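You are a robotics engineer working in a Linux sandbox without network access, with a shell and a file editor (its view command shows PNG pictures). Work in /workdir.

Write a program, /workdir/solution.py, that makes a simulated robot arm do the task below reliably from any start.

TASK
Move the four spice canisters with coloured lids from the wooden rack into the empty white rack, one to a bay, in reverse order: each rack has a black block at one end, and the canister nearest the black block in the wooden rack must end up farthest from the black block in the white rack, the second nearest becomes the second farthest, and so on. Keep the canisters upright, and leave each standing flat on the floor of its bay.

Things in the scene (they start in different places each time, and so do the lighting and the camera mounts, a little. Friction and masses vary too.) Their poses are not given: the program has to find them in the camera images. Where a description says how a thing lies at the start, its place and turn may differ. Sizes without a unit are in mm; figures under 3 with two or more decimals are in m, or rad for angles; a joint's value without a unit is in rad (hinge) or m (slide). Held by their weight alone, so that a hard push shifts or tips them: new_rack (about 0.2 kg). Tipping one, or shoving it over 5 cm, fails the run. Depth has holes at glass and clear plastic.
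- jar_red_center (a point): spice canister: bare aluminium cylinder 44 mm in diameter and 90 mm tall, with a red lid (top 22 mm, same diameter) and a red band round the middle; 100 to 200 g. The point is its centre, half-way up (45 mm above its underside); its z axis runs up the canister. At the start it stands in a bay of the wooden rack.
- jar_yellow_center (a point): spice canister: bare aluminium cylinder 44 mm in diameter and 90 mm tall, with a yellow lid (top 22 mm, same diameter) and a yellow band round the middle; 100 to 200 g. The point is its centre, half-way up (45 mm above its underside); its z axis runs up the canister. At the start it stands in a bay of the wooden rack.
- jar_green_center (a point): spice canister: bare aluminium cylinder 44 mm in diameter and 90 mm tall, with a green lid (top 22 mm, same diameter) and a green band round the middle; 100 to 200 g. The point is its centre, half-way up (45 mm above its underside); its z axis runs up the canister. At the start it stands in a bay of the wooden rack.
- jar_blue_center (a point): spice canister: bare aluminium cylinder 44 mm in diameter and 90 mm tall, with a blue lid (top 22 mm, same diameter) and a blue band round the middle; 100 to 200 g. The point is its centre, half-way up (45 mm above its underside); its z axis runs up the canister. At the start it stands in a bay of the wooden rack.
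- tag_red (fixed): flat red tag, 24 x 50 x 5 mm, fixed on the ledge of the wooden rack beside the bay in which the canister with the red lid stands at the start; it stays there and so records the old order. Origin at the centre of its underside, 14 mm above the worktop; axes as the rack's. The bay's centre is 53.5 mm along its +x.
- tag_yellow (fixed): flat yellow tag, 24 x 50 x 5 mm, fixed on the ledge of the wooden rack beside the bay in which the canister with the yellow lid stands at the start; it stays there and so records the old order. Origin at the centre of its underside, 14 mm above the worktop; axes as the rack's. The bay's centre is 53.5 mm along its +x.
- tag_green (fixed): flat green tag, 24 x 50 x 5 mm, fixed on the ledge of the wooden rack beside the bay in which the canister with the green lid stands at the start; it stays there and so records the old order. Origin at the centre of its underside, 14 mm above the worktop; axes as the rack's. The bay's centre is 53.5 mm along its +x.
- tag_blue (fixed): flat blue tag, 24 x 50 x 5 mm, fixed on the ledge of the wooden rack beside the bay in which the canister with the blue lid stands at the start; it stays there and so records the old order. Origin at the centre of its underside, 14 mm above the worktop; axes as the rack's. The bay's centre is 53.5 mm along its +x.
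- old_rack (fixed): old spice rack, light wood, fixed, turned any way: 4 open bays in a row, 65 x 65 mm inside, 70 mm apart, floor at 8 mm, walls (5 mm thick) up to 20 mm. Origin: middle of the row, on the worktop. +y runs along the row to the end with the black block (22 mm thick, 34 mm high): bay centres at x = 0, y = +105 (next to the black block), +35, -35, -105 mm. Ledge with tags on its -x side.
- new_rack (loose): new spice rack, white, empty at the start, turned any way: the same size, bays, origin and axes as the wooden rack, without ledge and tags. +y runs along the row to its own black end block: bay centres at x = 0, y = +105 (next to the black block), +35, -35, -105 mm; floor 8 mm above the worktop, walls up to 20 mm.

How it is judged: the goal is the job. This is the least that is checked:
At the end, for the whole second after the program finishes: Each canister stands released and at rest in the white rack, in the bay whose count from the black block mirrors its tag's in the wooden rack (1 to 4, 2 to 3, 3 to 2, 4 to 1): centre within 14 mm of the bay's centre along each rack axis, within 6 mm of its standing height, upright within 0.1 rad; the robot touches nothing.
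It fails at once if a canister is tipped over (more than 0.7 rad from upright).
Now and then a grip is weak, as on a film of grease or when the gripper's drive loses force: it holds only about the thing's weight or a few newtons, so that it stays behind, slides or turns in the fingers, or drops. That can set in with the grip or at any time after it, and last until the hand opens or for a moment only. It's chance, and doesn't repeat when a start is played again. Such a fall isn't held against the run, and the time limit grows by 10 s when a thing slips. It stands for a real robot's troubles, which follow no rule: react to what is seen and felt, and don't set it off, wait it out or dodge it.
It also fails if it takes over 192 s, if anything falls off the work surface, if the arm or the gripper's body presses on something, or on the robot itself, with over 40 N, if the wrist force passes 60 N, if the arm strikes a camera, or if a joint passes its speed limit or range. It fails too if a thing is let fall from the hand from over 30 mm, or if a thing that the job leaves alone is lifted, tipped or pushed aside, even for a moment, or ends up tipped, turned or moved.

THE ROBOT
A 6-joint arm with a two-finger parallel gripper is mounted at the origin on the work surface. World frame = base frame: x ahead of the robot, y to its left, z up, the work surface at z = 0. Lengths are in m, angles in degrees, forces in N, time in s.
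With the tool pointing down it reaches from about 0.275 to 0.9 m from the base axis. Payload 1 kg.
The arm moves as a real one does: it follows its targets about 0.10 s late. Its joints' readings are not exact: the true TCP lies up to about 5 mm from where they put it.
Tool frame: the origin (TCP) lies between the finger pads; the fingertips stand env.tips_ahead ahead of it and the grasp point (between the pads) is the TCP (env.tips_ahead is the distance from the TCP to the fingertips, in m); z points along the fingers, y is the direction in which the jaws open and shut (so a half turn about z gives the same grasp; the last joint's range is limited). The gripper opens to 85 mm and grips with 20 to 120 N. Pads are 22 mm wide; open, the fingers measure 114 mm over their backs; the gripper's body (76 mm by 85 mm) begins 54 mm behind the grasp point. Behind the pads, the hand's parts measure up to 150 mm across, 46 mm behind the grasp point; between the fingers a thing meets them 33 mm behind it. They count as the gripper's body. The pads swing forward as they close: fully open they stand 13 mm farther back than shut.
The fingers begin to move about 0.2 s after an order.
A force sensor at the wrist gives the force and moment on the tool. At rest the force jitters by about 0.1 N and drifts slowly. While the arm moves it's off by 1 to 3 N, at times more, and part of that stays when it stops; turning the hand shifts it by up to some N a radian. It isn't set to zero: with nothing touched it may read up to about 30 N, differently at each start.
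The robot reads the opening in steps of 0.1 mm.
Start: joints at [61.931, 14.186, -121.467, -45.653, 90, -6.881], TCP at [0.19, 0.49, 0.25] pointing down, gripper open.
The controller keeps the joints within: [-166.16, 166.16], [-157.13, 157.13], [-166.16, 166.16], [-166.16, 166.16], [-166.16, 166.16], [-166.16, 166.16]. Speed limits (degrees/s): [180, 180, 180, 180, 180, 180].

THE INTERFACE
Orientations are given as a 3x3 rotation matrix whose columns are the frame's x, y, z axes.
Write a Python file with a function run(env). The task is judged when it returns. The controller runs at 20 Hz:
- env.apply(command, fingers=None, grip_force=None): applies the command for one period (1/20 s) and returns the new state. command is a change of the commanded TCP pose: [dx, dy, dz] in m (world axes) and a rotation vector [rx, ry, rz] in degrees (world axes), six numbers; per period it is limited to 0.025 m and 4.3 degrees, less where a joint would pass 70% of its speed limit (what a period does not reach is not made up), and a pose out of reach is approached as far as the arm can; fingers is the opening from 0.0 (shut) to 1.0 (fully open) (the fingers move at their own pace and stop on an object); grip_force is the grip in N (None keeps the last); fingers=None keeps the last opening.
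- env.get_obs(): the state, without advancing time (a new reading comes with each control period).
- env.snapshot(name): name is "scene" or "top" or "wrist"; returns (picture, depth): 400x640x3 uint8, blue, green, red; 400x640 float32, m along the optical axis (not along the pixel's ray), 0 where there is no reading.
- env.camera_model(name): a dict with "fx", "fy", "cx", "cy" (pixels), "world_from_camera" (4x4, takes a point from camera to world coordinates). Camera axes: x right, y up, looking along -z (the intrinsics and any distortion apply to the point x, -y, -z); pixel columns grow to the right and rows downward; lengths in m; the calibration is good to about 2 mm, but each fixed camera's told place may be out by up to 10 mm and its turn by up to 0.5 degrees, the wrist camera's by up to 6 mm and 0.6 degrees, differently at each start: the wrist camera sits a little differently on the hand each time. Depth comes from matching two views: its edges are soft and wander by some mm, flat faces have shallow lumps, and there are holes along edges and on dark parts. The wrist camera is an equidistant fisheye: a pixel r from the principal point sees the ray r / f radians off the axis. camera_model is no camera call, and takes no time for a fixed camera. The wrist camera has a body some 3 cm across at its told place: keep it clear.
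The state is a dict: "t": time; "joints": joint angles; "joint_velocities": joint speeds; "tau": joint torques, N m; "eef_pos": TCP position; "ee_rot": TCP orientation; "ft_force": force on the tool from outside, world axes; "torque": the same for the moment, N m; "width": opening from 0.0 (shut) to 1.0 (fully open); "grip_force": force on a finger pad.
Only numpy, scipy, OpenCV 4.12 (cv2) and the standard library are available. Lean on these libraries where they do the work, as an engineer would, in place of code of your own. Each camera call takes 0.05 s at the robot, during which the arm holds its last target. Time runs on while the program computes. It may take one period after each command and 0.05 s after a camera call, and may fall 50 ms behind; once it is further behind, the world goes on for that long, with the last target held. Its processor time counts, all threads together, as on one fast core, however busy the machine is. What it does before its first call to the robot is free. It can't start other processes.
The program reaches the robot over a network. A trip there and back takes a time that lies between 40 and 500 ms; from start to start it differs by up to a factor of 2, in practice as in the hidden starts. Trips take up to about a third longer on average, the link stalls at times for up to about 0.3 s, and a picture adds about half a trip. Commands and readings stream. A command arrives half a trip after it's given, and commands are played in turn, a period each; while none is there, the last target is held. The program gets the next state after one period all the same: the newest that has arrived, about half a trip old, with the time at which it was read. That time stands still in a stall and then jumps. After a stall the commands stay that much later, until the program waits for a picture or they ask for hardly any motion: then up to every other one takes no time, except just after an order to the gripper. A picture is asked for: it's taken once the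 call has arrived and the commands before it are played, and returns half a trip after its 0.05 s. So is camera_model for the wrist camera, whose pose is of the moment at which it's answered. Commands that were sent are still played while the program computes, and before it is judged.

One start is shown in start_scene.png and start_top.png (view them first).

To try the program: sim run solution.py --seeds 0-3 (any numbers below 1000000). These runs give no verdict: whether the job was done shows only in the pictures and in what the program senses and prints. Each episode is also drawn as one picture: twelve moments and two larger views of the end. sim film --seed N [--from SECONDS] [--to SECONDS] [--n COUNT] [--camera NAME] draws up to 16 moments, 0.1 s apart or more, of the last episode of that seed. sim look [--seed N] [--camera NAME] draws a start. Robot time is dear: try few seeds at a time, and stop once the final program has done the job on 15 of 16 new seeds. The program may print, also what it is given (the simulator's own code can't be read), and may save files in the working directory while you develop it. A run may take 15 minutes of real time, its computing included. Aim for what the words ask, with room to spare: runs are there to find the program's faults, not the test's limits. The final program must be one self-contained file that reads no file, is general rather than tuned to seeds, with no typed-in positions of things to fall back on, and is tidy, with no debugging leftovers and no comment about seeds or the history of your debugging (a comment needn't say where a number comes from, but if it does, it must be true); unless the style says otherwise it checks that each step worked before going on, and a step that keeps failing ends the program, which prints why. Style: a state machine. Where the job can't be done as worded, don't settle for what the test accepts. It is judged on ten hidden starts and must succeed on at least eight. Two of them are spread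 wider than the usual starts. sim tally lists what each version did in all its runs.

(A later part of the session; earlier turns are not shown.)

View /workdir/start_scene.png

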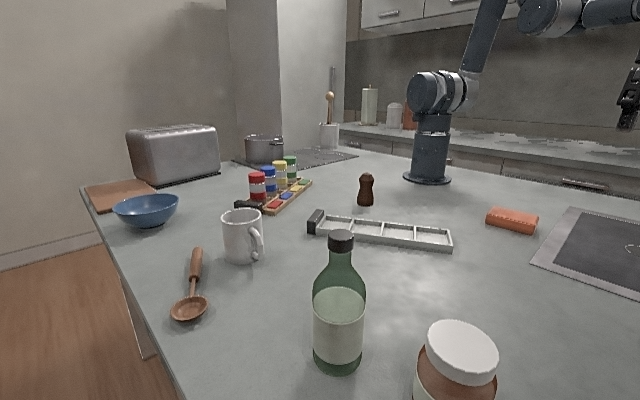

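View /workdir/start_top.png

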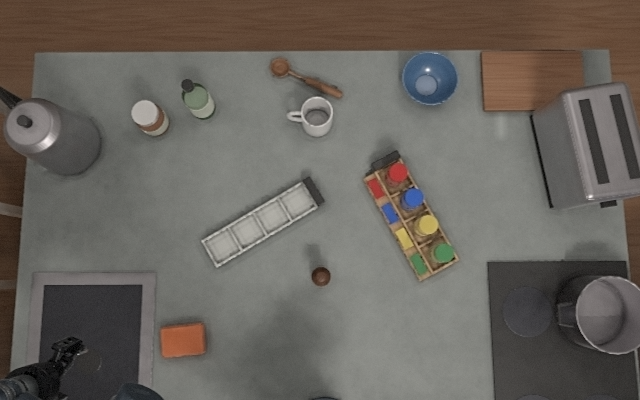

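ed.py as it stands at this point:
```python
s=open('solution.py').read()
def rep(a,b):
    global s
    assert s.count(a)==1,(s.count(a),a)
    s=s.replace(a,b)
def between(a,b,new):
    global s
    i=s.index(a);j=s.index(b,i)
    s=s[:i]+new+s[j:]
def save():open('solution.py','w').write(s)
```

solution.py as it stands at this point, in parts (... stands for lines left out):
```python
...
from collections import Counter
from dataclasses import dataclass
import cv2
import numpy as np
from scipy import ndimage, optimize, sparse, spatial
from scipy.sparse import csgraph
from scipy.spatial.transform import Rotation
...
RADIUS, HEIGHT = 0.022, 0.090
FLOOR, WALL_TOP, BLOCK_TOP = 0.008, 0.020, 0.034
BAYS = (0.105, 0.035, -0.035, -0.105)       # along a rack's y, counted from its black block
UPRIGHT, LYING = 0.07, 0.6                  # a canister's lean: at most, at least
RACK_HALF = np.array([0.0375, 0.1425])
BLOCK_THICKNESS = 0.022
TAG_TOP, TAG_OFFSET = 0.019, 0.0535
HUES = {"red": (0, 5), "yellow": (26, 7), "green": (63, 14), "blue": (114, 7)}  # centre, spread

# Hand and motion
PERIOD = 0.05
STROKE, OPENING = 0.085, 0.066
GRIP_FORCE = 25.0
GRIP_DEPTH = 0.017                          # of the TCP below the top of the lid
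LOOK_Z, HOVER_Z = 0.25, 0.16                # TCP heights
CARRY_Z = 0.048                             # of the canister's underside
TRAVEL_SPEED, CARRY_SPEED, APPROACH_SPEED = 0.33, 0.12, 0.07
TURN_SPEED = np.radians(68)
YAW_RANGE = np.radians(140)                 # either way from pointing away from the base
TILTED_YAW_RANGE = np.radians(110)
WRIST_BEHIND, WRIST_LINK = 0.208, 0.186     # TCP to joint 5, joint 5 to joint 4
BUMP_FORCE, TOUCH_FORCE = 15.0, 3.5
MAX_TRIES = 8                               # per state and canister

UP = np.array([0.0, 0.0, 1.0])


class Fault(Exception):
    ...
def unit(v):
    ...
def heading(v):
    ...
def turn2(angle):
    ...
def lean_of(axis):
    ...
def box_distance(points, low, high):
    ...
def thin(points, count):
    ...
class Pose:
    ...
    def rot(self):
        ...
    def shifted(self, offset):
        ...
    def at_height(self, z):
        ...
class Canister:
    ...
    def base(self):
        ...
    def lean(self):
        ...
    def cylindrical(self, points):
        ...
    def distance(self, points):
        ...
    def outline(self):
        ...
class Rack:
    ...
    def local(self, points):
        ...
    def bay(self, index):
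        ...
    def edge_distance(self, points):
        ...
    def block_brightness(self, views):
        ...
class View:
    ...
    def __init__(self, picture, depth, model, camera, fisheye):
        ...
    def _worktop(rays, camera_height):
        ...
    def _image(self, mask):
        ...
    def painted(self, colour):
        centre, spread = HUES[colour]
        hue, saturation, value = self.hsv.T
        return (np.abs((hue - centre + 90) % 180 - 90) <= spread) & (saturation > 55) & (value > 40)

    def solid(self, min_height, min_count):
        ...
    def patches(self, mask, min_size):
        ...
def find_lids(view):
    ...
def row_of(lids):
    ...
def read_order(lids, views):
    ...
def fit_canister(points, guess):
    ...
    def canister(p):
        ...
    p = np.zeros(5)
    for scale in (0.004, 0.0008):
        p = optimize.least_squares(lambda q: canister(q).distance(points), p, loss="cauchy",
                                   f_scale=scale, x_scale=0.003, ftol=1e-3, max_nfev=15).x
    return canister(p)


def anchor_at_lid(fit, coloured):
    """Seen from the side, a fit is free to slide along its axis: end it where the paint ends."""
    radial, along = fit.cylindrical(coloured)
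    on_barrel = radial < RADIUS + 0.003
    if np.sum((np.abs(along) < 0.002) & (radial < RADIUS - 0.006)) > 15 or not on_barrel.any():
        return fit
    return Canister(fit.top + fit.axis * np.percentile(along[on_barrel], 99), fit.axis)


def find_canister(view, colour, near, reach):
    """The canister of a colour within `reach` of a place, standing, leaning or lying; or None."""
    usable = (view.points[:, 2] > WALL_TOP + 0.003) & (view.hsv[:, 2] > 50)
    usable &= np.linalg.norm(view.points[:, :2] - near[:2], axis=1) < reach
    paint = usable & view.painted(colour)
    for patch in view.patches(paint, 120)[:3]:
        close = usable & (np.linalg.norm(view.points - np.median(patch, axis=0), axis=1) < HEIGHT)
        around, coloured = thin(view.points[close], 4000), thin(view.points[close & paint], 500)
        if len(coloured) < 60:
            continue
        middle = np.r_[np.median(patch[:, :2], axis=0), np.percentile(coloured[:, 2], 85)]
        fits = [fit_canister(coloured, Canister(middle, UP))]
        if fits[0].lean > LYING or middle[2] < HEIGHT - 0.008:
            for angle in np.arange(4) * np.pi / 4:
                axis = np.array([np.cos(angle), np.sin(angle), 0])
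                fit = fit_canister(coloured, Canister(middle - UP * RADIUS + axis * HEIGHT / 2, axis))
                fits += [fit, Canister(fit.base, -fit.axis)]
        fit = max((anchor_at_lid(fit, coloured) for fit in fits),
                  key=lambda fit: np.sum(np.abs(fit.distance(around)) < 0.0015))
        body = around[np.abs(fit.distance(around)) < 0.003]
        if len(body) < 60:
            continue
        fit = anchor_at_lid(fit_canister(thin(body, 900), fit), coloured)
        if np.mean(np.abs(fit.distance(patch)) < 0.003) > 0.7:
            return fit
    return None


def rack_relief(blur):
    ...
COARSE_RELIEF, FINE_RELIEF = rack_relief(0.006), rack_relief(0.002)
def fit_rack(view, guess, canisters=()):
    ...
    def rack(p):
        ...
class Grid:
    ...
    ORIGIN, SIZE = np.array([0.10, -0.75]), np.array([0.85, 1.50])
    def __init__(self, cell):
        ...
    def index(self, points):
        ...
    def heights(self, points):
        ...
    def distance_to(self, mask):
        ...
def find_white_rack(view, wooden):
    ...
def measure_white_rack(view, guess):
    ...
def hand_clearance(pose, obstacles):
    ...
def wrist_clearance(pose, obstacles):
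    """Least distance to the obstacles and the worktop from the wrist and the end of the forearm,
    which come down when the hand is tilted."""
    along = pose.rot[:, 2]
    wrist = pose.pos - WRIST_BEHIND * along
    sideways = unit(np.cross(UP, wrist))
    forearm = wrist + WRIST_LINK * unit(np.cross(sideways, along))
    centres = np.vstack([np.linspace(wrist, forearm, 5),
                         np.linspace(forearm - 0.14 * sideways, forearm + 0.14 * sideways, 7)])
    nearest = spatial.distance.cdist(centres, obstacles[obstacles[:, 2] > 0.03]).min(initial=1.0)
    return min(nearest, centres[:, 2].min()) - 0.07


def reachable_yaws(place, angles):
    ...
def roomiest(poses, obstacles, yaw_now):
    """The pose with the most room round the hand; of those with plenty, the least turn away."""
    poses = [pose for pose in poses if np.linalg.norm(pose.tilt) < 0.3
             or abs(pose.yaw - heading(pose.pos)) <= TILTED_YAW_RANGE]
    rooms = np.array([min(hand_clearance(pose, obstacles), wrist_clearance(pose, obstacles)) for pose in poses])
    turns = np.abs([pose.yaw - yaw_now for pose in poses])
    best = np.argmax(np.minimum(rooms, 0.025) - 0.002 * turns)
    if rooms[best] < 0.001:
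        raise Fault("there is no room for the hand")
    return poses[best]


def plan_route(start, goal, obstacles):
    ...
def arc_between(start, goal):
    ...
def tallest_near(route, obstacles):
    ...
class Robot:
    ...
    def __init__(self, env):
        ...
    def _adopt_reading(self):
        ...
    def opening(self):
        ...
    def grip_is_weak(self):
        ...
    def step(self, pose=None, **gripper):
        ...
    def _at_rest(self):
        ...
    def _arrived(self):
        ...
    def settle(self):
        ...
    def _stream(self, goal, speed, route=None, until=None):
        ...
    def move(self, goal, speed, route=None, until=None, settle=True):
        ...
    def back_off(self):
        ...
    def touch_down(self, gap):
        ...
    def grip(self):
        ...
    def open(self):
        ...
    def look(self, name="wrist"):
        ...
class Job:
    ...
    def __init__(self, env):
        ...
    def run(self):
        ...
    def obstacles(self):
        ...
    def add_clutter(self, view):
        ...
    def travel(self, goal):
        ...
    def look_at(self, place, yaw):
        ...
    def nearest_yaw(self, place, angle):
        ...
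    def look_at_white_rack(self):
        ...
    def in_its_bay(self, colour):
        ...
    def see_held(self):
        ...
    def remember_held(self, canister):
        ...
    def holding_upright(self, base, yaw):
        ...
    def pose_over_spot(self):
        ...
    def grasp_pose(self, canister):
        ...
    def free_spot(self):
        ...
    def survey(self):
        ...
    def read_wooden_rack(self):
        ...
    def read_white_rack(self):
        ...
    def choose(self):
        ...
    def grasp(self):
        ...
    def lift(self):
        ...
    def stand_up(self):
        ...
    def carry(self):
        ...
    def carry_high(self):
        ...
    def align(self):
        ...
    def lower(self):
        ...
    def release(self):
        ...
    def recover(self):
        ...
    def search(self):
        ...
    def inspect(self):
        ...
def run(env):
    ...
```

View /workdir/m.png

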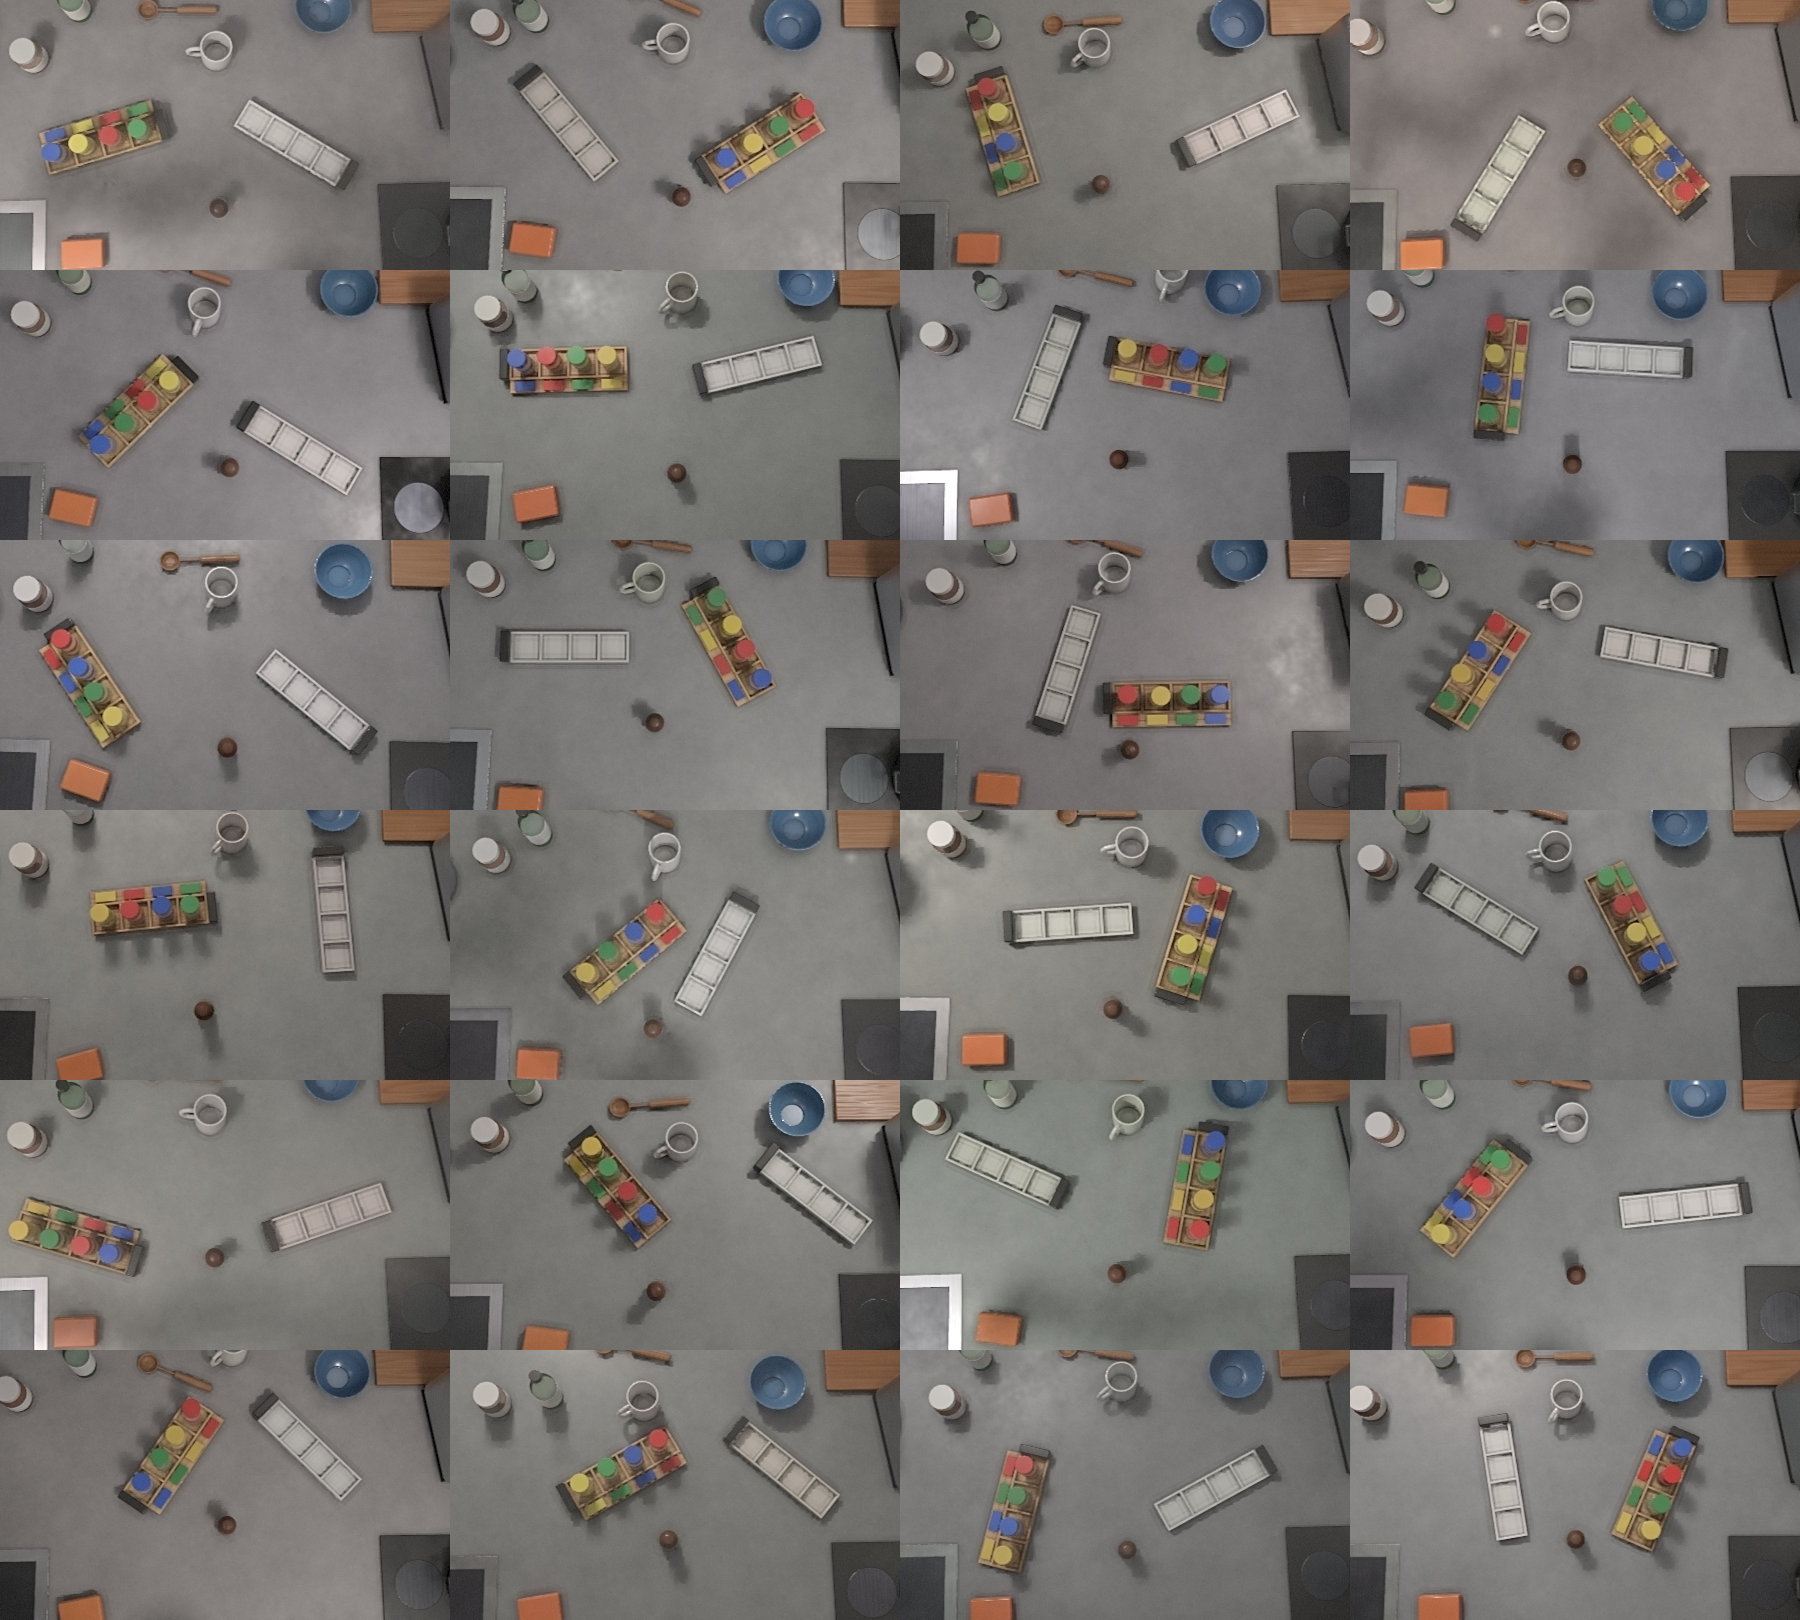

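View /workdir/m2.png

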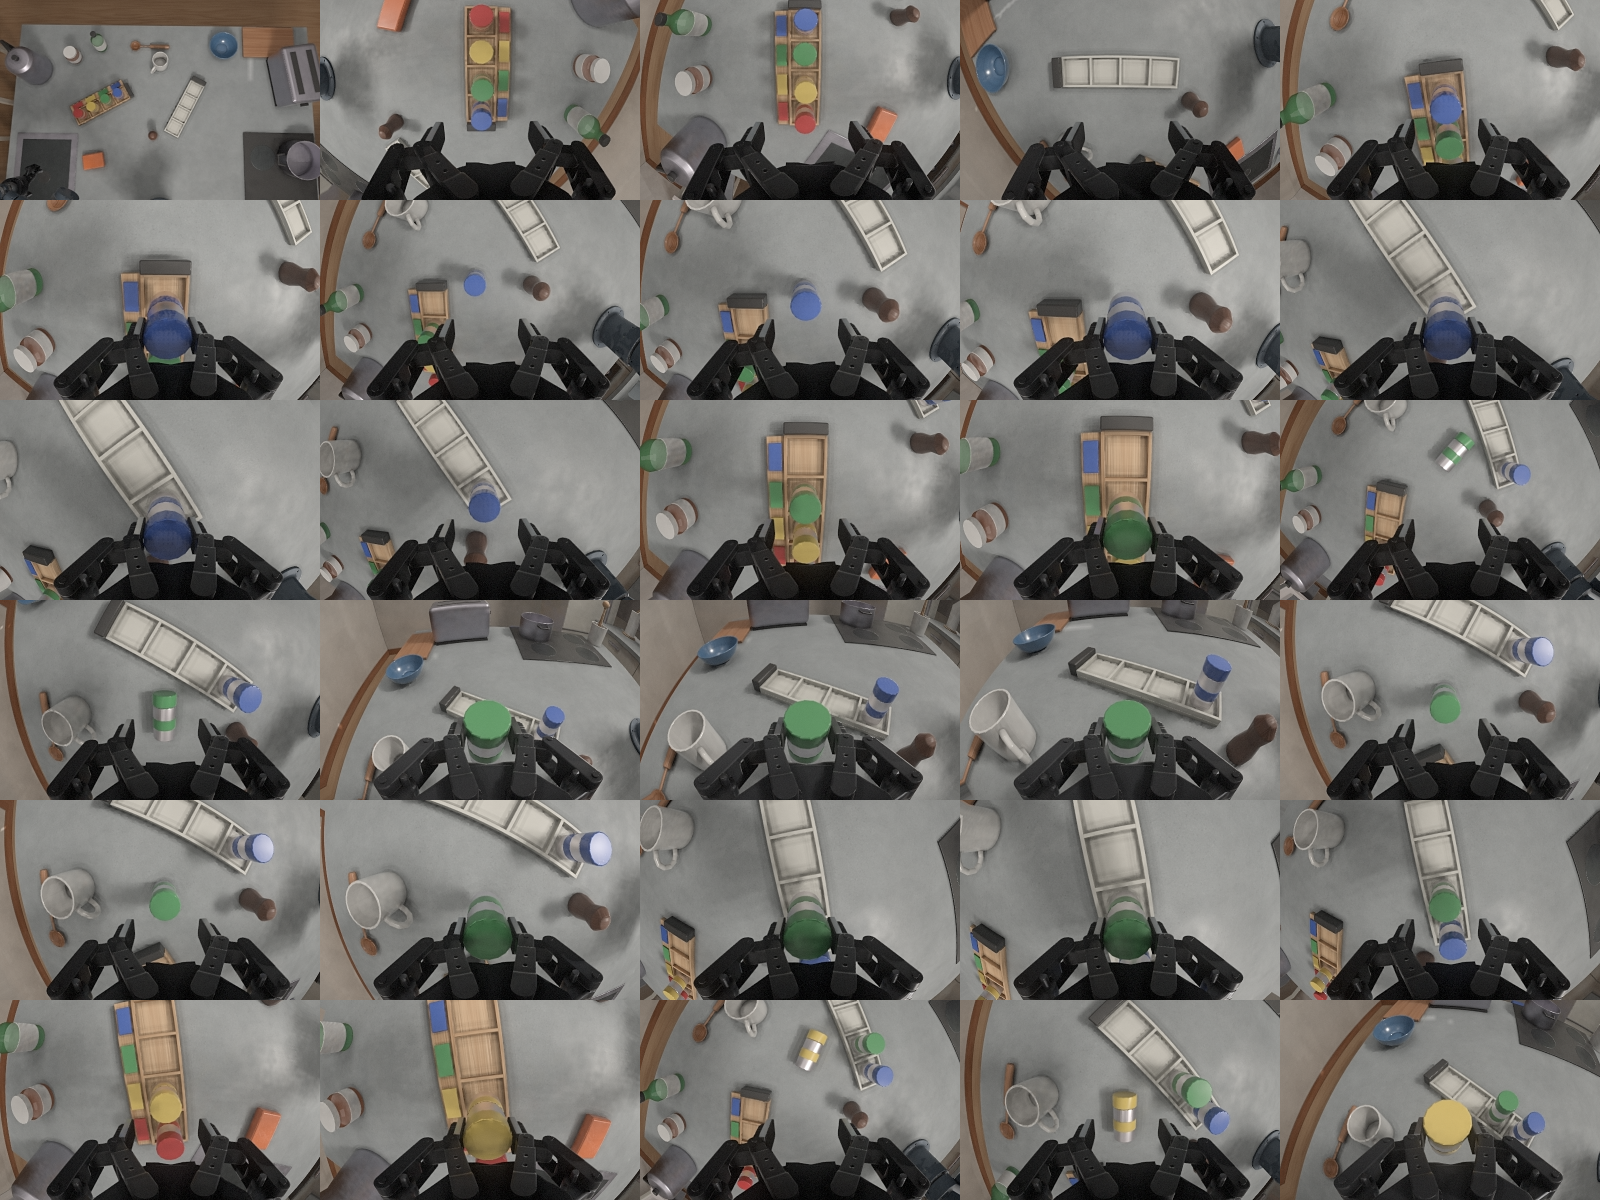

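```bash
cd /workdir; python3 - <<'E'
from ed import *
between("HUES = {","\n\n# Hand and motion",'''# Paint: hue, its spread, and the least saturation under glare (OpenCV's HSV scale)
PAINTS = {"red": (0, 5, 35), "yellow": (26, 7, 42), "green": (63, 14, 28), "blue": (114, 7, 25)}''')
between("        centre, spread = HUES","    def solid",'''        centre, spread, palest = PAINTS[colour]
        hue, saturation, value = self.hsv.T
        strong = (saturation > np.where(value > 165, palest, 55)) & (value > 35)
        return strong & (np.abs((hue - centre + 90) % 180 - 90) <= spread)

''')
import ed;ed.s=ed.s.replace("HUES","PAINTS")
rep('''    usable = (view.points[:, 2] > WALL_TOP + 0.003) & (view.hsv[:, 2] > 50)
    usable &= np.linalg.norm(view.points[:, :2] - near[:2], axis=1) < reach
    paint = usable & view.painted(colour)
''','''    usable = view.points[:, 2] > WALL_TOP + 0.003
    usable &= np.linalg.norm(view.points[:, :2] - near[:2], axis=1) < reach
    paint = usable & view.painted(colour)
    usable &= paint | (view.hsv[:, 2] > 50)     # not the black fingers
''')
rep("def anchor_at_lid(fit, coloured):","def anchor_at_lid(fit, around, coloured):")
rep('''    radial, along = fit.cylindrical(coloured)
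    on_barrel = radial < RADIUS + 0.003
    if np.sum((np.abs(along) < 0.002) & (radial < RADIUS - 0.006)) > 15 or not on_barrel.any():
        return fit
''','''    radial, along = fit.cylindrical(around)
    face_seen = np.sum((np.abs(along) < 0.002) & (radial < RADIUS - 0.006)) > 40
    radial, along = fit.cylindrical(coloured)
    on_barrel = radial < RADIUS + 0.003
    if not on_barrel.any():
        return fit
    if face_seen and abs(np.percentile(along[on_barrel], 99)) < 0.006:
        return fit
''')
rep("(anchor_at_lid(fit, coloured) for","(anchor_at_lid(fit, around, coloured) for")
rep("fit), coloured)","fit), around, coloured)")
rep("WRIST_BEHIND, WRIST_LINK = 0.208, 0.186     # TCP to joint 5, joint 5 to joint 4","WRIST_BEHIND, WRIST_LINK = 0.208, 0.186     # TCP to joint 5, joint 5 to joint 4\nSHOULDER_Z, ARM_REACH = 0.296, 0.730        # joint 2, and how far from it joint 4 may go")
rep('''    which come down when the hand is tilted."""''','''    which come down when the hand is tilted. Negative also if the arm is too short for the pose."""''')
rep('''    return min(nearest, centres[:, 2].min()) - 0.07
''','''    return min(nearest - 0.07, centres[:, 2].min() - 0.07, ARM_REACH - np.linalg.norm(forearm - UP * SHOULDER_Z))
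''')
rep('"there is no room for the hand"','"there is no pose with room for the hand"')
save()
E
cat > t7.py <<'E'
import pickle,glob,numpy as np,cv2,time,sys
from solution import *
np.set_printoptions(precision=1,suppress=True)
log,sn=pickle.load(open(sys.argv[1],'rb'))
for i,(tag,n,im,d,m,o) in enumerate(sn[1:],1):
    if d.dtype!=np.float32:d=d.astype('f4')/1e4
    v=View(im,d,m,m['world_from_camera'],True);s=''
    for c in PAINTS:
        k=find_canister(v,c,o['eef_pos'],.35)
        s+=f' {c[0]}:'+('-'.ljust(24) if k is None else f'{k.top[0]*1e3:4.0f},{k.top[1]*1e3:4.0f},{k.top[2]*1e3:5.1f} l{k.lean:.2f}   ')
    print(i,tag[:7].ljust(7),s)
E
export OMP_NUM_THREADS=1; python3 t7.py data/r7478039191557.pkl > a.out & python3 t7.py data/r7207485995495.pkl > b.out; wait; cat a.out b.out
```

```text
1 read_wo  r: 470, 391, 97.9 l0.01    y: 505, 331, 98.0 l0.01    g: 542, 269, 97.9 l0.01    b: 573, 213, 97.7 l0.01   
2 read_wo  r: 468, 387, 97.8 l0.01    y: 502, 328, 97.9 l0.01    g: 540, 265, 98.0 l0.00    b: 570, 208, 97.8 l0.01   
3 read_wh  r:-                        y:-                        g:-                        b:-                       
4 grasp    r:-                        y:-                        g: 538, 267, 98.0 l0.01    b: 569, 210, 97.9 l0.01   
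5 lift     r:-                        y:-                        g: 548, 247, 84.5 l2.41    b: 569, 210,137.6 l0.00   
6 search   r:-                        y: 500, 340, 97.2 l0.42    g:-                        b: 507,  97, 89.9 l0.00   
7 grasp    r:-                        y:-                        g:-                        b: 506,  97, 89.9 l0.01   
8 lift     r:-                        y:-                        g:-                        b: 506,  97,137.7 l0.00   
9 align    r:-                        y:-                        g: 539, 267, 98.5 l0.11    b: 417, -65,138.3 l0.01   
10 lower    r:-                        y:-                        g: 534, 264, 29.4 l2.88    b: 417, -66, 97.9 l0.01   
11 release  r:-                        y:-                        g:-                        b: 418, -65, 97.9 l0.01   
12 grasp    r:-                        y: 501, 328, 98.0 l0.01    g: 539, 266, 98.0 l0.00    b:-                       
13 lift     r:-                        y:-                        g: 539, 266,137.5 l0.00    b:-                       
14 search   r:-                        y:-                        g: 544, -47, 21.4 l1.57    b: 418, -68, 97.8 l0.01   
15 grasp    r:-                        y:-                        g: 543, -47, 21.3 l1.57    b: 417, -65, 97.9 l0.01   
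16 carry_h  r:-                        y:-                        g: 559,  15,213.0 l0.01    b: 418, -70, 97.7 l0.01   
17 align    r:-                        y:-                        g: 558,  19,137.9 l0.01    b: 417, -70, 97.9 l0.01   
18 lower    r:-                        y:-                        g: 559,  19, 90.0 l0.00    b: 418, -70, 97.7 l0.00   
19 release  r:-                        y:-                        g: 558,  24, 90.0 l0.01    b: 417, -66, 97.8 l0.01   
20 grasp    r:-                        y:-                        g: 558,  24, 90.0 l0.01    b: 417, -66, 97.9 l0.00   
21 lift     r:-                        y:-                        g: 558,  24,137.8 l0.00    b: 418, -65, 98.0 l0.01   
22 align    r:-                        y:-                        g: 480, -97,138.4 l0.00    b: 490,-109,151.5 l0.71   
23 lower    r:-                        y:-                        g: 481, -98, 98.1 l0.00    b:-                       
24 release  r:-                        y:-                        g: 481, -98, 98.1 l0.01    b: 418, -67, 97.8 l0.01   
25 grasp    r: 468, 387, 97.9 l0.01    y: 501, 328, 97.9 l0.00    g:-                        b:-                       
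26 lift     r: 478, 366, 81.0 l2.43    y: 502, 328,137.7 l0.01    g:-                        b:-                       
27 search   r: 471, 390, 98.1 l0.07    y: 575, -46, 21.6 l1.57    g: 481, -99, 98.0 l0.01    b: 419, -68, 97.8 l0.00   
28 grasp    r:-                        y: 573, -45, 21.6 l1.56    g: 480, -98, 98.1 l0.01    b: 417, -67, 97.9 l0.01   
29 carry_h  r:-                        y: 580,   5,213.6 l0.01    g: 482,-101, 98.0 l0.02    b: 419, -68, 97.8 l0.03   
30 align    r:-                        y: 578,   8,138.1 l0.00    g: 483,-101, 98.1 l0.01    b: 419, -70, 97.7 l0.00   
31 lower    r:-                        y: 579,   8, 90.0 l0.00    g: 482,-101, 97.8 l0.00    b: 419, -70, 97.7 l0.01   
32 release  r:-                        y: 577,  12, 90.0 l0.01    g: 480, -98, 98.0 l0.01    b: 417, -66, 97.9 l0.01   
33 grasp    r:-                        y: 577,  13, 90.0 l0.01    g: 480, -98, 98.1 l0.01    b: 417, -66, 97.9 l0.02   
34 lift     r:-                        y: 577,  12,137.8 l0.00    g: 481, -98, 98.1 l0.00    b: 418, -67, 97.7 l0.01   
35 align    r:-                        y: 543,-128,138.1 l0.01    g: 504,-110, 83.7 l2.44    b:-                       
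36 lower    r:-                        y: 544,-129, 98.0 l0.00    g:-                        b:-                       
37 release  r:-                        y: 544,-129, 98.0 l0.00    g: 481, -99, 98.0 l0.01    b:-                       
38 grasp    r: 469, 387, 97.9 l0.00    y:-                        g:-                        b:-                       
39 lift     r: 470, 386,137.8 l0.01    y:-                        g:-                        b:-                       
40 align    r: 606,-160,134.9 l0.00    y:-                        g:-                        b:-                       
41 search   r: 610,-159, 98.0 l0.01    y: 544,-129, 98.1 l0.02    g: 481, -99, 97.9 l0.01    b:-                       
42 inspect  r: 610,-158, 97.9 l0.00    y: 543,-126, 97.9 l0.01    g: 479, -95, 97.9 l0.00    b: 416, -64, 97.9 l0.02   
1 read_wo  r: 533, 242, 97.9 l0.01    y: 588, 203, 98.1 l0.01    g: 473, 286, 97.6 l0.01    b: 647, 158, 97.9 l0.01   
2 read_wo  r: 532, 251, 98.0 l0.01    y: 588, 213, 98.0 l0.00    g: 473, 294, 97.8 l0.01    b: 648, 168, 97.8 l0.01   
3 read_wh  r:-                        y:-                        g:-                        b:-                       
4 grasp    r:-                        y: 586, 213, 98.0 l0.01    g:-                        b: 645, 169, 97.9 l0.00   
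5 lift     r:-                        y:-                        g:-                        b: 645, 168,137.7 l0.01   
6 align    r:-                        y:-                        g:-                        b: 603,-177,137.8 l0.00   
7 lower    r:-                        y:-                        g:-                        b: 604,-178, 97.9 l0.01   
8 release  r:-                        y:-                        g:-                        b: 605,-178, 97.8 l0.01   
9 grasp    r: 531, 251, 97.9 l0.00    y: 586, 212, 98.0 l0.01    g:-                        b:-                       
10 lift     r:-                        y: 586, 211, 98.1 l0.00    g:-                        b:-                       
11 align    r:-                        y: 586, 211, 98.1 l0.01    g:-                        b:-                       
12 lower    r:-                        y: 585, 211, 98.0 l0.00    g:-                        b:-                       
13 release  r: 531, 251, 98.0 l0.00    y: 586, 211, 98.0 l0.01    g:-                        b:-                       
14 grasp    r: 531, 251, 97.9 l0.00    y: 585, 211, 98.0 l0.01    g:-                        b:-                       
15 lift     r: 590, 204,141.0 l0.78    y: 585, 210,137.6 l0.01    g:-                        b:-                       
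16 align    r:-                        y: 542,-220,138.5 l0.01    g:-                        b: 602,-181, 97.9 l0.01   
17 lower    r:-                        y: 543,-221, 98.1 l0.01    g:-                        b: 602,-182, 97.9 l0.01   
18 release  r:-                        y: 543,-221, 98.0 l0.01    g:-                        b: 602,-181, 97.9 l0.00   
19 grasp    r: 529, 249, 98.0 l0.01    y: 469, 292, 25.9 l3.14    g: 470, 292, 97.8 l0.01    b:-                       
20 lift     r: 529, 249,137.6 l0.01    y: 532, 239,110.6 l1.48    g:-                        b:-                       
21 align    r: 483,-259,138.2 l0.00    y: 543,-220, 98.1 l0.00    g:-                        b: 603,-181, 97.9 l0.00   
22 lower    r: 484,-259, 98.1 l0.00    y: 543,-220, 98.0 l0.00    g:-                        b: 603,-182, 97.8 l0.00   
23 release  r: 484,-259, 98.0 l0.01    y: 543,-220, 98.0 l0.01    g:-                        b: 603,-181, 97.9 l0.01   
24 grasp    r:-                        y: 470, 290, 24.4 l3.13    g: 470, 290, 97.6 l0.00    b:-                       
25 lift     r:-                        y: 471, 288, 46.8 l3.13    g: 470, 288,137.4 l0.01    b:-                       
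26 align    r: 484,-259, 98.0 l0.01    y: 544,-221, 98.2 l0.01    g: 424,-296,138.4 l0.01    b:-                       
27 lower    r: 484,-258, 98.0 l0.01    y: 544,-221, 98.1 l0.01    g: 425,-297, 97.9 l0.01    b:-                       
28 release  r: 484,-259, 97.9 l0.01    y: 544,-220, 98.1 l0.01    g: 424,-298, 97.8 l0.01    b:-                       
29 inspect  r: 487,-254, 97.9 l0.01    y: 546,-216, 98.0 l0.02    g: 427,-294, 97.6 l0.01    b: 605,-177, 97.9 l0.01
```

```bash
cd /workdir; python3 - <<'E'
from ed import *
rep('''        if np.mean(np.abs(fit.distance(patch)) < 0.003) > 0.7:
            return fit
''','''        on_lid = (np.abs(fit.distance(around)) < 0.002) & (fit.cylindrical(around)[1] > -0.018)
        lid_painted = np.sum(thin(paint[close], 4000)[on_lid]) > max(30, 0.4 * on_lid.sum())
        if lid_painted and fit.axis[2] > -0.6 and np.mean(np.abs(fit.distance(patch)) < 0.003) > 0.7:
            return fit
''')
save()
E
export OMP_NUM_THREADS=1; python3 t7.py data/r7478039191557.pkl > a2.out & python3 t7.py data/r7207485995495.pkl > b2.out; wait; diff a.out a2.out | grep '>'; diff b.out b2.out| grep '>'; sed -n '/the robot$/,$p' solution.py
```

```text
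> 5 lift     r:-                        y:-                        g:-                        b: 569, 210,137.6 l0.00   
> 10 lower    r:-                        y:-                        g:-                        b: 417, -66, 97.9 l0.01   
> 22 align    r:-                        y:-                        g: 480, -97,138.4 l0.00    b:-                       
> 26 lift     r:-                        y: 502, 328,137.7 l0.01    g:-                        b:-                       
> 35 align    r:-                        y: 543,-128,138.1 l0.01    g:-                        b:-                       
> 15 lift     r:-                        y: 585, 210,137.6 l0.01    g:-                        b:-                       
> 19 grasp    r: 529, 249, 98.0 l0.01    y:-                        g: 470, 292, 97.8 l0.01    b:-                       
> 20 lift     r: 529, 249,137.6 l0.01    y:-                        g:-                        b:-                       
> 24 grasp    r:-                        y: 511, 257,174.1 l1.60    g: 470, 290, 97.6 l0.00    b:-                       
> 25 lift     r:-                        y:-                        g: 470, 288,137.4 l0.01    b:-                       
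# ---------------------------------------------------------------- the robot

class Robot:
    """Arm, gripper and cameras. `pose` is the pose that was last commanded."""

    def __init__(self, env):
        self.env = env
        self.state = env.get_obs()
        self.pose = Pose(self.state["eef_pos"], heading(self.state["ee_rot"][:, 0]))
        self.camera_offset = np.zeros(3)    # of the wrist camera from its told place, tool axes
        self.holding = False
        self._adopt_reading()

    def _adopt_reading(self):
        tilt = self.state["ee_rot"] @ Pose(self.pose.pos, self.pose.yaw).rot.T
        self.pose = Pose(np.array(self.state["eef_pos"]), self.pose.yaw, Rotation.from_matrix(tilt).as_rotvec())

    @property
    def opening(self):
        return self.state["width"] * STROKE

    def grip_is_weak(self):
        return self.state["grip_force"] < 0.5 * GRIP_FORCE

    def step(self, pose=None, **gripper):
        pose = pose or self.pose
        turn = Rotation.from_matrix(pose.rot @ self.pose.rot.T).as_rotvec(degrees=True)
        self.state = self.env.apply(np.r_[pose.pos - self.pose.pos, turn], **gripper)
        self.pose = pose
        if self.holding and self.opening < 2 * RADIUS - 0.005:
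            self.holding = False
            raise Fault("the canister slipped out of the fingers")

    def _at_rest(self):
        return np.abs(self.state["joint_velocities"]).max() < 1.0

    def _arrived(self):
        turn = Rotation.from_matrix(self.pose.rot @ self.state["ee_rot"].T).magnitude()
        return np.linalg.norm(self.state["eef_pos"] - self.pose.pos) < 0.001 and turn < 0.005

    def settle(self):
        """Wait for the arm to stop; say whether it stopped at the commanded pose."""
        for count in range(60):
            self.step()
            if self._at_rest() and (self._arrived() or count > 28):
                break
        return self._arrived()

    def _stream(self, goal, speed, route=None, until=None):
        start, force = self.pose, self.state["ft_force"]
        route = np.array([start.pos, goal.pos])[:, :2] if route is None else route
        path = np.c_[route, np.linspace(start.pos[2], goal.pos[2], len(route))]
        travelled = np.r_[0, np.cumsum(np.linalg.norm(np.diff(path, axis=0), axis=1) + 1e-9)]
        tilt_change = np.subtract(goal.tilt, start.tilt)
        turn = abs(goal.yaw - start.yaw) + 1.5 * np.linalg.norm(tilt_change)
        periods = int(max(travelled[-1] / speed, turn / TURN_SPEED) / PERIOD) + 1
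        progress = np.cumsum(np.convolve(np.ones(periods), np.hanning(10)[1:-1]))
        for s in progress / progress[-1]:
            pos = np.array([np.interp(s * travelled[-1], travelled, column) for column in path.T])
            self.step(Pose(pos, start.yaw + s * (goal.yaw - start.yaw), start.tilt + s * tilt_change))
            if np.linalg.norm(self.state["ft_force"] - force) > BUMP_FORCE + 4 * s * turn:
                self.back_off()
                raise Fault("the hand bumped into something")
            if until and until():
                return

    def move(self, goal, speed, route=None, until=None, settle=True):
        """Go to a pose, straight or along a route (x, y); stop short once `until()` is true."""
        self._stream(goal, speed, route, until)
        if settle and not self.settle():
            goal = self.pose
            self._adopt_reading()
            self._stream(goal, APPROACH_SPEED)
            if not self.settle():
                raise Fault("the arm does not reach its target")

    def back_off(self):
        """Take back the motion that the arm has not yet made, unless it is upwards."""
        goal = self.state["eef_pos"] + UP * 0.003
        goal[2] = max(goal[2], self.pose.pos[2])
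        for pos in np.linspace(self.pose.pos, goal, 2 + int(np.linalg.norm(goal - self.pose.pos) / 0.01))[1:]:
            self.step(Pose(pos, self.pose.yaw, self.pose.tilt))

    def touch_down(self, gap):
        """Go down until the load meets something, expected after `gap`. The command is kept only
        a little ahead of the arm, which bounds the force however late the readings come."""
        floor, idle = self.pose.pos[2] - gap, self.state["ft_force"][2]
        for _ in range(400):
            height = self.state["eef_pos"][2]
            if self.state["ft_force"][2] - idle > TOUCH_FORCE or height < floor - 0.004:
                break
            lead = np.interp(height - floor, (0.002, 0.010), (0.002, 0.0065))
            self.step(self.pose.shifted(-UP * np.clip(0.4 * (self.pose.pos[2] - height + lead), 0, 0.001)))
        self.step(self.pose.at_height(max(self.pose.pos[2], self.state["eef_pos"][2] - 0.0005)))

    def grip(self):
        self.step(fingers=0.0, grip_force=GRIP_FORCE)
        firm = 0
        for _ in range(36):
            self.step()
            firm = 0 if self.grip_is_weak() else firm + 1
            if firm == 4:
                break
        if abs(self.opening - 2 * RADIUS) > 0.004:
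            raise Fault(f"the fingers closed to {self.opening * 1000:.0f} mm")
        if firm < 4:
            raise Fault("the grip is weak")
        self.holding = True

    def open(self):
        self.holding = False
        self.step(fingers=OPENING / STROKE)
        for _ in range(50):
            if abs(self.opening - OPENING) < 0.002:
                return
            self.step()
        raise Fault("the fingers do not open")

    def look(self, name="wrist"):
        picture, depth = self.env.snapshot(name)
        model = self.env.camera_model(name)
        camera = np.array(model["world_from_camera"])
        if name == "wrist":
            camera[:3, 3] += self.pose.rot @ self.camera_offset
        else:
            depth = cv2.medianBlur(depth, 5)
        return View(picture, depth, model, camera, fisheye=name == "wrist")


# ---------------------------------------------------------------- the job

class Job:
    """The state machine. Each state is a method that returns the next state, or None at the end."""

    def __init__(self, env):
        self.robot = Robot(env)
        self.clutter = np.empty((0, 3))     # points on everything but the canisters
        self.wooden = self.white = None
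        self.top_lids = {}
        self.canisters = {}                 # colour: where it was last seen
        self.bays = {}                      # colour: its bay in the white rack
        self.colour = None                  # of the canister being moved
        self.held = None                    # that canister in the tool frame
        self.spot = None                    # where its underside is to be set down
        self.rack_in_doubt = False

    def run(self):
        tries = Counter()
        state, trouble = self.survey, "the canister keeps missing its bay"
        while state:
            tries[state, self.colour] += 1
            if tries[state, self.colour] > MAX_TRIES:
                print(f"Giving up after {MAX_TRIES} tries of {state.__name__}: {trouble}.")
                return
            try:
                state = state()
            except Fault as fault:
                trouble = str(fault)
                print(f"{self.robot.state['t']:.1f} s, {state.__name__}, {self.colour or 'racks'}: {fault}")
                if self.colour:
                    state = self.recover
        print(f"{self.robot.state['t']:.1f} s: all four canisters stand in their bays.")

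    # ---- helpers

    def obstacles(self):
        others = [c.outline() for colour, c in self.canisters.items() if colour != self.colour]
        return np.vstack([self.clutter, *others])

    def add_clutter(self, view):
        points = view.solid(min_height=0.007, min_count=8)
        for canister in self.canisters.values():
            points = points[canister.distance(points) > 0.012]
        self.clutter = np.vstack([self.clutter, points])

    def travel(self, goal):
        """Take the empty hand to a pose, over the top of everything on the way."""
        robot = self.robot
        route = arc_between(robot.pose.pos, goal.pos)
        safe = max(HOVER_Z, tallest_near(route, self.obstacles()) + 0.045)
        if robot.pose.pos[2] < safe - 0.002:
            robot.move(robot.pose.at_height(safe), CARRY_SPEED, settle=False)
        low = goal.pos[2] < safe
        robot.move(goal.at_height(safe) if low else goal, TRAVEL_SPEED, route, settle=not low)
        if low:
            robot.move(goal, CARRY_SPEED)

    def look_at(self, place, yaw):
        """A wrist view with a place in the middle of the part that the fingers leave free."""
        self.travel(Pose(np.r_[place[:2] - turn2(yaw) @ (0.035, 0), LOOK_Z], yaw))
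        return self.robot.look()

    def nearest_yaw(self, place, angle):
        return min(reachable_yaws(place, [angle]), key=lambda yaw: abs(yaw - self.robot.pose.yaw))

    def look_at_white_rack(self):
        return self.look_at(self.white.centre, self.nearest_yaw(self.white.centre, self.white.angle))

    def in_its_bay(self, colour):
        canister = self.canisters[colour]
        offset = self.white.local(canister.base) - (0, BAYS[self.bays[colour]])
        return (np.abs(offset).max() < 0.012 and abs(canister.base[2] - FLOOR) < 0.004
                and canister.lean < UPRIGHT)

    def see_held(self):
        """Measure the canister in the fingers."""
        pose = self.robot.pose
        canister = find_canister(self.robot.look(), self.colour, pose.pos, 0.08)
        self.robot.step()
        if canister is None:
            raise Fault("the canister is not seen in the fingers")
        self.remember_held(canister)
        return canister

    def remember_held(self, canister):
        pose = self.robot.pose
        self.canisters[self.colour] = canister
        self.held = Canister((canister.top - pose.pos) @ pose.rot, canister.axis @ pose.rot)

    def holding_upright(self, base, yaw):
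        """The hand's pose that holds the canister upright with its underside at `base`."""
        pose = Pose(base, yaw, -lean_of(Pose(base, yaw).rot @ self.held.axis))
        return pose.shifted(-pose.rot @ self.held.base)

    def pose_over_spot(self):
        """The carrying pose over the spot, turned to leave the hand room once it is down."""
        yaws = reachable_yaws(self.spot, np.radians(np.arange(0, 180, 7.5)))
        down = roomiest([self.holding_upright(self.spot, yaw) for yaw in yaws],
                        self.obstacles(), self.robot.pose.yaw)
        return down.shifted(UP * (CARRY_Z - self.spot[2]))

    def grasp_pose(self, canister):
        """Along the axis, by the lid; a lying canister is taken halfway between that and from above."""
        lean = lean_of(canister.axis)
        point = canister.top - canister.axis * GRIP_DEPTH
        if canister.lean < UPRIGHT:
            angles, tilts = np.radians(np.arange(0, 180, 7.5)), [np.zeros(3)]
        elif canister.lean < LYING:
            angles, tilts = np.radians(np.arange(0, 180, 15)), [lean]
        else:
            angles, tilts = [heading(canister.axis)], [lean / 2, lean / 3]
            point = point + UP * 0.007
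        poses = [Pose(point, yaw, tilt) for tilt in tilts for yaw in reachable_yaws(point, angles)]
        return roomiest(poses, self.obstacles(), self.robot.pose.yaw)

    def free_spot(self):
        """The nearest patch of bare worktop with room round it."""
        grid = Grid(0.01)
        room = grid.distance_to(grid.heights(self.obstacles()) > 0.009)
        radius = np.linalg.norm(grid.xy, axis=-1)
        cost = np.linalg.norm(grid.xy - self.robot.pose.pos[:2], axis=-1) - 5 * np.minimum(room, 0.10)
        cost[(radius < 0.40) | (radius > 0.64)] = np.inf
        return np.r_[grid.xy[np.unravel_index(cost.argmin(), grid.shape)], 0]

    # ---- states

    def survey(self):
        """Find the racks and the clutter with the top camera."""
        view = self.robot.look("top")
        self.top_lids = find_lids(view)
        self.wooden = row_of(self.top_lids)
        self.white = find_white_rack(view, self.wooden)
        self.clutter = view.solid(min_height=0.011, min_count=1)
        for lid in self.top_lids.values():
            self.clutter = self.clutter[np.linalg.norm(self.clutter[:, :2] - lid, axis=1) > RADIUS + 0.018]
        return self.read_wooden_rack

    def read_wooden_rack(self):
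        """See the lids from two opposite sides: half of their apparent shift is the error of the
        wrist camera's place. Then read the order."""
        centre = self.wooden.centre
        yaws = heading(centre) + np.array([np.pi / 2, -np.pi / 2])
        views = [self.look_at(centre, yaw) for yaw in yaws]
        first, second = ({colour: seen.top[:2] for colour, lid in self.top_lids.items()
                          if (seen := find_canister(view, colour, lid, 0.06))} for view in views)
        shifts = np.array([second[c] - first[c] for c in first if c in second])
        if len(shifts) < 2 or np.linalg.norm(shifts, axis=1).max() > 0.03:
            raise Fault("the two views of the lids do not agree")
        shift = np.median(shifts, axis=0) / 2
        lids = {c: p + shift for c, p in first.items()} | {c: p - shift for c, p in second.items()}
        views[0].points[:, :2] += shift
        views[1].points[:, :2] -= shift
        self.wooden, order = read_order(lids, views)
        self.robot.camera_offset += np.r_[-shift, 0] @ self.robot.pose.rot

        top_error = np.median([lids[c] - self.top_lids[c] for c in lids], axis=0)
        self.clutter[:, :2] += top_error
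        self.white.centre = self.white.centre + top_error
        self.canisters = {c: Canister(np.r_[lids[c], FLOOR + HEIGHT], UP) for c in order}
        self.bays = {c: len(BAYS) - 1 - i for i, c in enumerate(order)}
        for view in views:
            self.add_clutter(view)
        print("Order from the black block of the wooden rack:", ", ".join(order))
        return self.read_white_rack

    def read_white_rack(self):
        view = self.look_at_white_rack()
        self.white = measure_white_rack(view, self.white)
        self.add_clutter(view)
        return self.choose

    def choose(self):
        waiting = [colour for colour in self.bays if not self.in_its_bay(colour)]
        if self.rack_in_doubt or not waiting:
            return self.inspect
        self.colour = self.colour if self.colour in waiting else waiting[0]
        return self.grasp

    def grasp(self):
        """Look at the canister from close by, then close the fingers on it."""
        robot, earlier = self.robot, self.canisters[self.colour]
        robot.open()
        self.travel(Pose(earlier.top, self.grasp_pose(earlier).yaw).at_height(HOVER_Z))
        canister = find_canister(robot.look(), self.colour, earlier.top, 0.11)
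        if canister is None:
            raise Fault("the canister is not where it was")
        self.canisters[self.colour] = canister
        if canister.lean > UPRIGHT and np.linalg.norm(canister.top - earlier.top) > 0.006:
            return self.grasp               # it may still be rolling
        pose = self.grasp_pose(canister)
        before = pose.shifted(-pose.rot[:, 2] * 0.06)
        if np.any(pose.tilt) or abs(pose.yaw - robot.pose.yaw) > 0.3:
            robot.move(before.at_height(robot.pose.pos[2]), CARRY_SPEED, settle=False)
        robot.move(before, CARRY_SPEED, settle=False)
        robot.move(pose, APPROACH_SPEED)
        robot.grip()
        self.remember_held(canister)
        return self.lift

    def lift(self):
        """Raise the canister; if the grip fails or it slides on the way, set it down for a new grip."""
        robot, origin, expected = self.robot, self.canisters[self.colour], self.held
        if origin.lean > LYING:
            return self.stand_up
        can_go_back = origin.lean < UPRIGHT
        self.spot = origin.base if can_go_back else self.free_spot()
        robot.move(robot.pose.shifted(UP * max(CARRY_Z - origin.base[2], 0.03)), APPROACH_SPEED,
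                   until=lambda: can_go_back and robot.grip_is_weak())
        canister = self.see_held()
        slid = abs(self.held.top[2] - expected.top[2]) > 0.005 or self.held.axis @ expected.axis < np.cos(0.1)
        if can_go_back and (slid or robot.grip_is_weak() or canister.base[2] < CARRY_Z - 0.01):
            raise Fault("the grip gave way")
        self.spot = self.white.bay(self.bays[self.colour])
        return self.carry

    def stand_up(self):
        """A lying canister is turned upright on its way to bare worktop, to be gripped anew there."""
        self.spot = self.free_spot()
        self.robot.move(self.robot.pose.at_height(0.19), APPROACH_SPEED, settle=False)
        return self.carry_high

    def carry(self):
        """Carry the canister low, between things. If the grip weakens, stop over bare worktop."""
        robot, obstacles, goal = self.robot, self.obstacles(), self.pose_over_spot()
        route = plan_route(robot.pose.pos, goal.pos, obstacles)
        if route is None or np.linalg.norm(goal.tilt) > 0.2:
            return self.carry_high
        things = spatial.KDTree(obstacles[:, :2])
        robot.move(goal, CARRY_SPEED, route,
                   until=lambda: robot.grip_is_weak() and things.query(robot.pose.pos[:2])[0] > 0.07)
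        if np.linalg.norm(robot.pose.pos - goal.pos) > 0.02:
            self.spot = np.r_[robot.pose.pos[:2], 0]
            raise Fault("the grip gave way")
        return self.align

    def carry_high(self):
        """Carry the canister over the top of everything."""
        robot, goal = self.robot, self.pose_over_spot()
        route = arc_between(robot.pose.pos, goal.pos)
        high = goal.shifted(UP * (tallest_near(route, self.obstacles()) + 0.025 - CARRY_Z))
        if robot.pose.pos[2] < high.pos[2]:
            robot.move(robot.pose.at_height(high.pos[2]), APPROACH_SPEED, settle=False)
        robot.move(high, CARRY_SPEED, route)
        self.see_held()
        robot.move(self.holding_upright(np.r_[self.spot[:2], CARRY_Z], goal.yaw), APPROACH_SPEED)
        return self.align

    def align(self):
        """Bring the canister's underside over its spot, upright, however it now sits in the fingers."""
        for _ in range(4):
            canister = self.see_held()
            if np.linalg.norm(canister.base[:2] - self.spot[:2]) < 0.003 and canister.lean < 0.035:
                return self.lower
            base = np.r_[self.spot[:2], max(canister.base[2], WALL_TOP + 0.015)]
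            self.robot.move(self.holding_upright(base, self.robot.pose.yaw), APPROACH_SPEED)
        raise Fault("the canister keeps moving in the fingers")

    def lower(self):
        self.robot.touch_down(self.canisters[self.colour].base[2] - self.spot[2])
        canister = self.see_held()
        if abs(canister.base[2] - self.spot[2]) > 0.004 or canister.lean > 0.15:
            self.robot.move(self.robot.pose.shifted(UP * 0.03), APPROACH_SPEED)
            raise Fault("the canister did not come down flat on its spot")
        return self.release

    def release(self):
        """Let go, draw back and see where the canister stands."""
        robot = self.robot
        robot.open()
        robot.move(robot.pose.shifted(-robot.pose.rot[:, 2] * 0.05), APPROACH_SPEED, settle=False)
        self.travel(Pose(self.spot, robot.pose.yaw).at_height(HOVER_Z))
        canister = find_canister(robot.look(), self.colour, self.spot, 0.11)
        if canister is None:
            raise Fault("the canister is not where it was set down")
        self.canisters[self.colour] = canister
        return self.choose

    def recover(self):
        """After a fault: set down what is still held, or else go and look for the canister."""
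        robot = self.robot
        self.rack_in_doubt |= self.white.edge_distance(robot.pose.pos) < 0.06
        if robot.holding:
            robot.settle()
            return self.align if np.linalg.norm(robot.pose.pos[:2] - self.spot[:2]) < 0.04 else self.carry_high
        if robot.opening > 2 * RADIUS - 0.002:
            robot.open()
        else:
            robot.step(robot.pose.shifted(UP * 0.008))
        robot.move(robot.pose.shifted(-robot.pose.rot[:, 2] * 0.04), CARRY_SPEED, settle=False)
        robot.open()
        return self.search

    def search(self):
        """Look for the canister where it was last, then all over the reach of the arm."""
        here, yaw = self.robot.pose.pos, self.robot.pose.yaw
        looks = [(here, yaw), (here, yaw + np.pi / 2)]
        looks += [(turn2(angle) @ (0.55, 0), angle + np.pi / 2) for angle in np.radians((-45, -15, 15, 45))]
        for place, angle in looks:
            canister = find_canister(self.look_at(place, self.nearest_yaw(place, angle)), self.colour, place, 0.35)
            if canister:
                self.canisters[self.colour] = canister
                return self.choose
        raise Fault("the canister is not found")

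    def inspect(self):
        """Measure the white rack and everything in it afresh."""
        view = self.look_at_white_rack()
        for colour, canister in self.canisters.items():
            if self.white.edge_distance(canister.top) < 0.02:
                seen = find_canister(view, colour, canister.top, 0.11)
                if seen is None:
                    self.colour = colour
                    raise Fault("the canister is not seen in the white rack")
                self.canisters[colour] = seen
        rack, misfit = fit_rack(view, self.white, self.canisters.values())
        if misfit > 0.003:
            raise Fault("the white rack does not match what the wrist camera sees")
        self.white, self.rack_in_doubt = rack, False
        return None if all(map(self.in_its_bay, self.bays)) else self.choose


def run(env):
    cv2.setNumThreads(1)
    Job(env).run()
```

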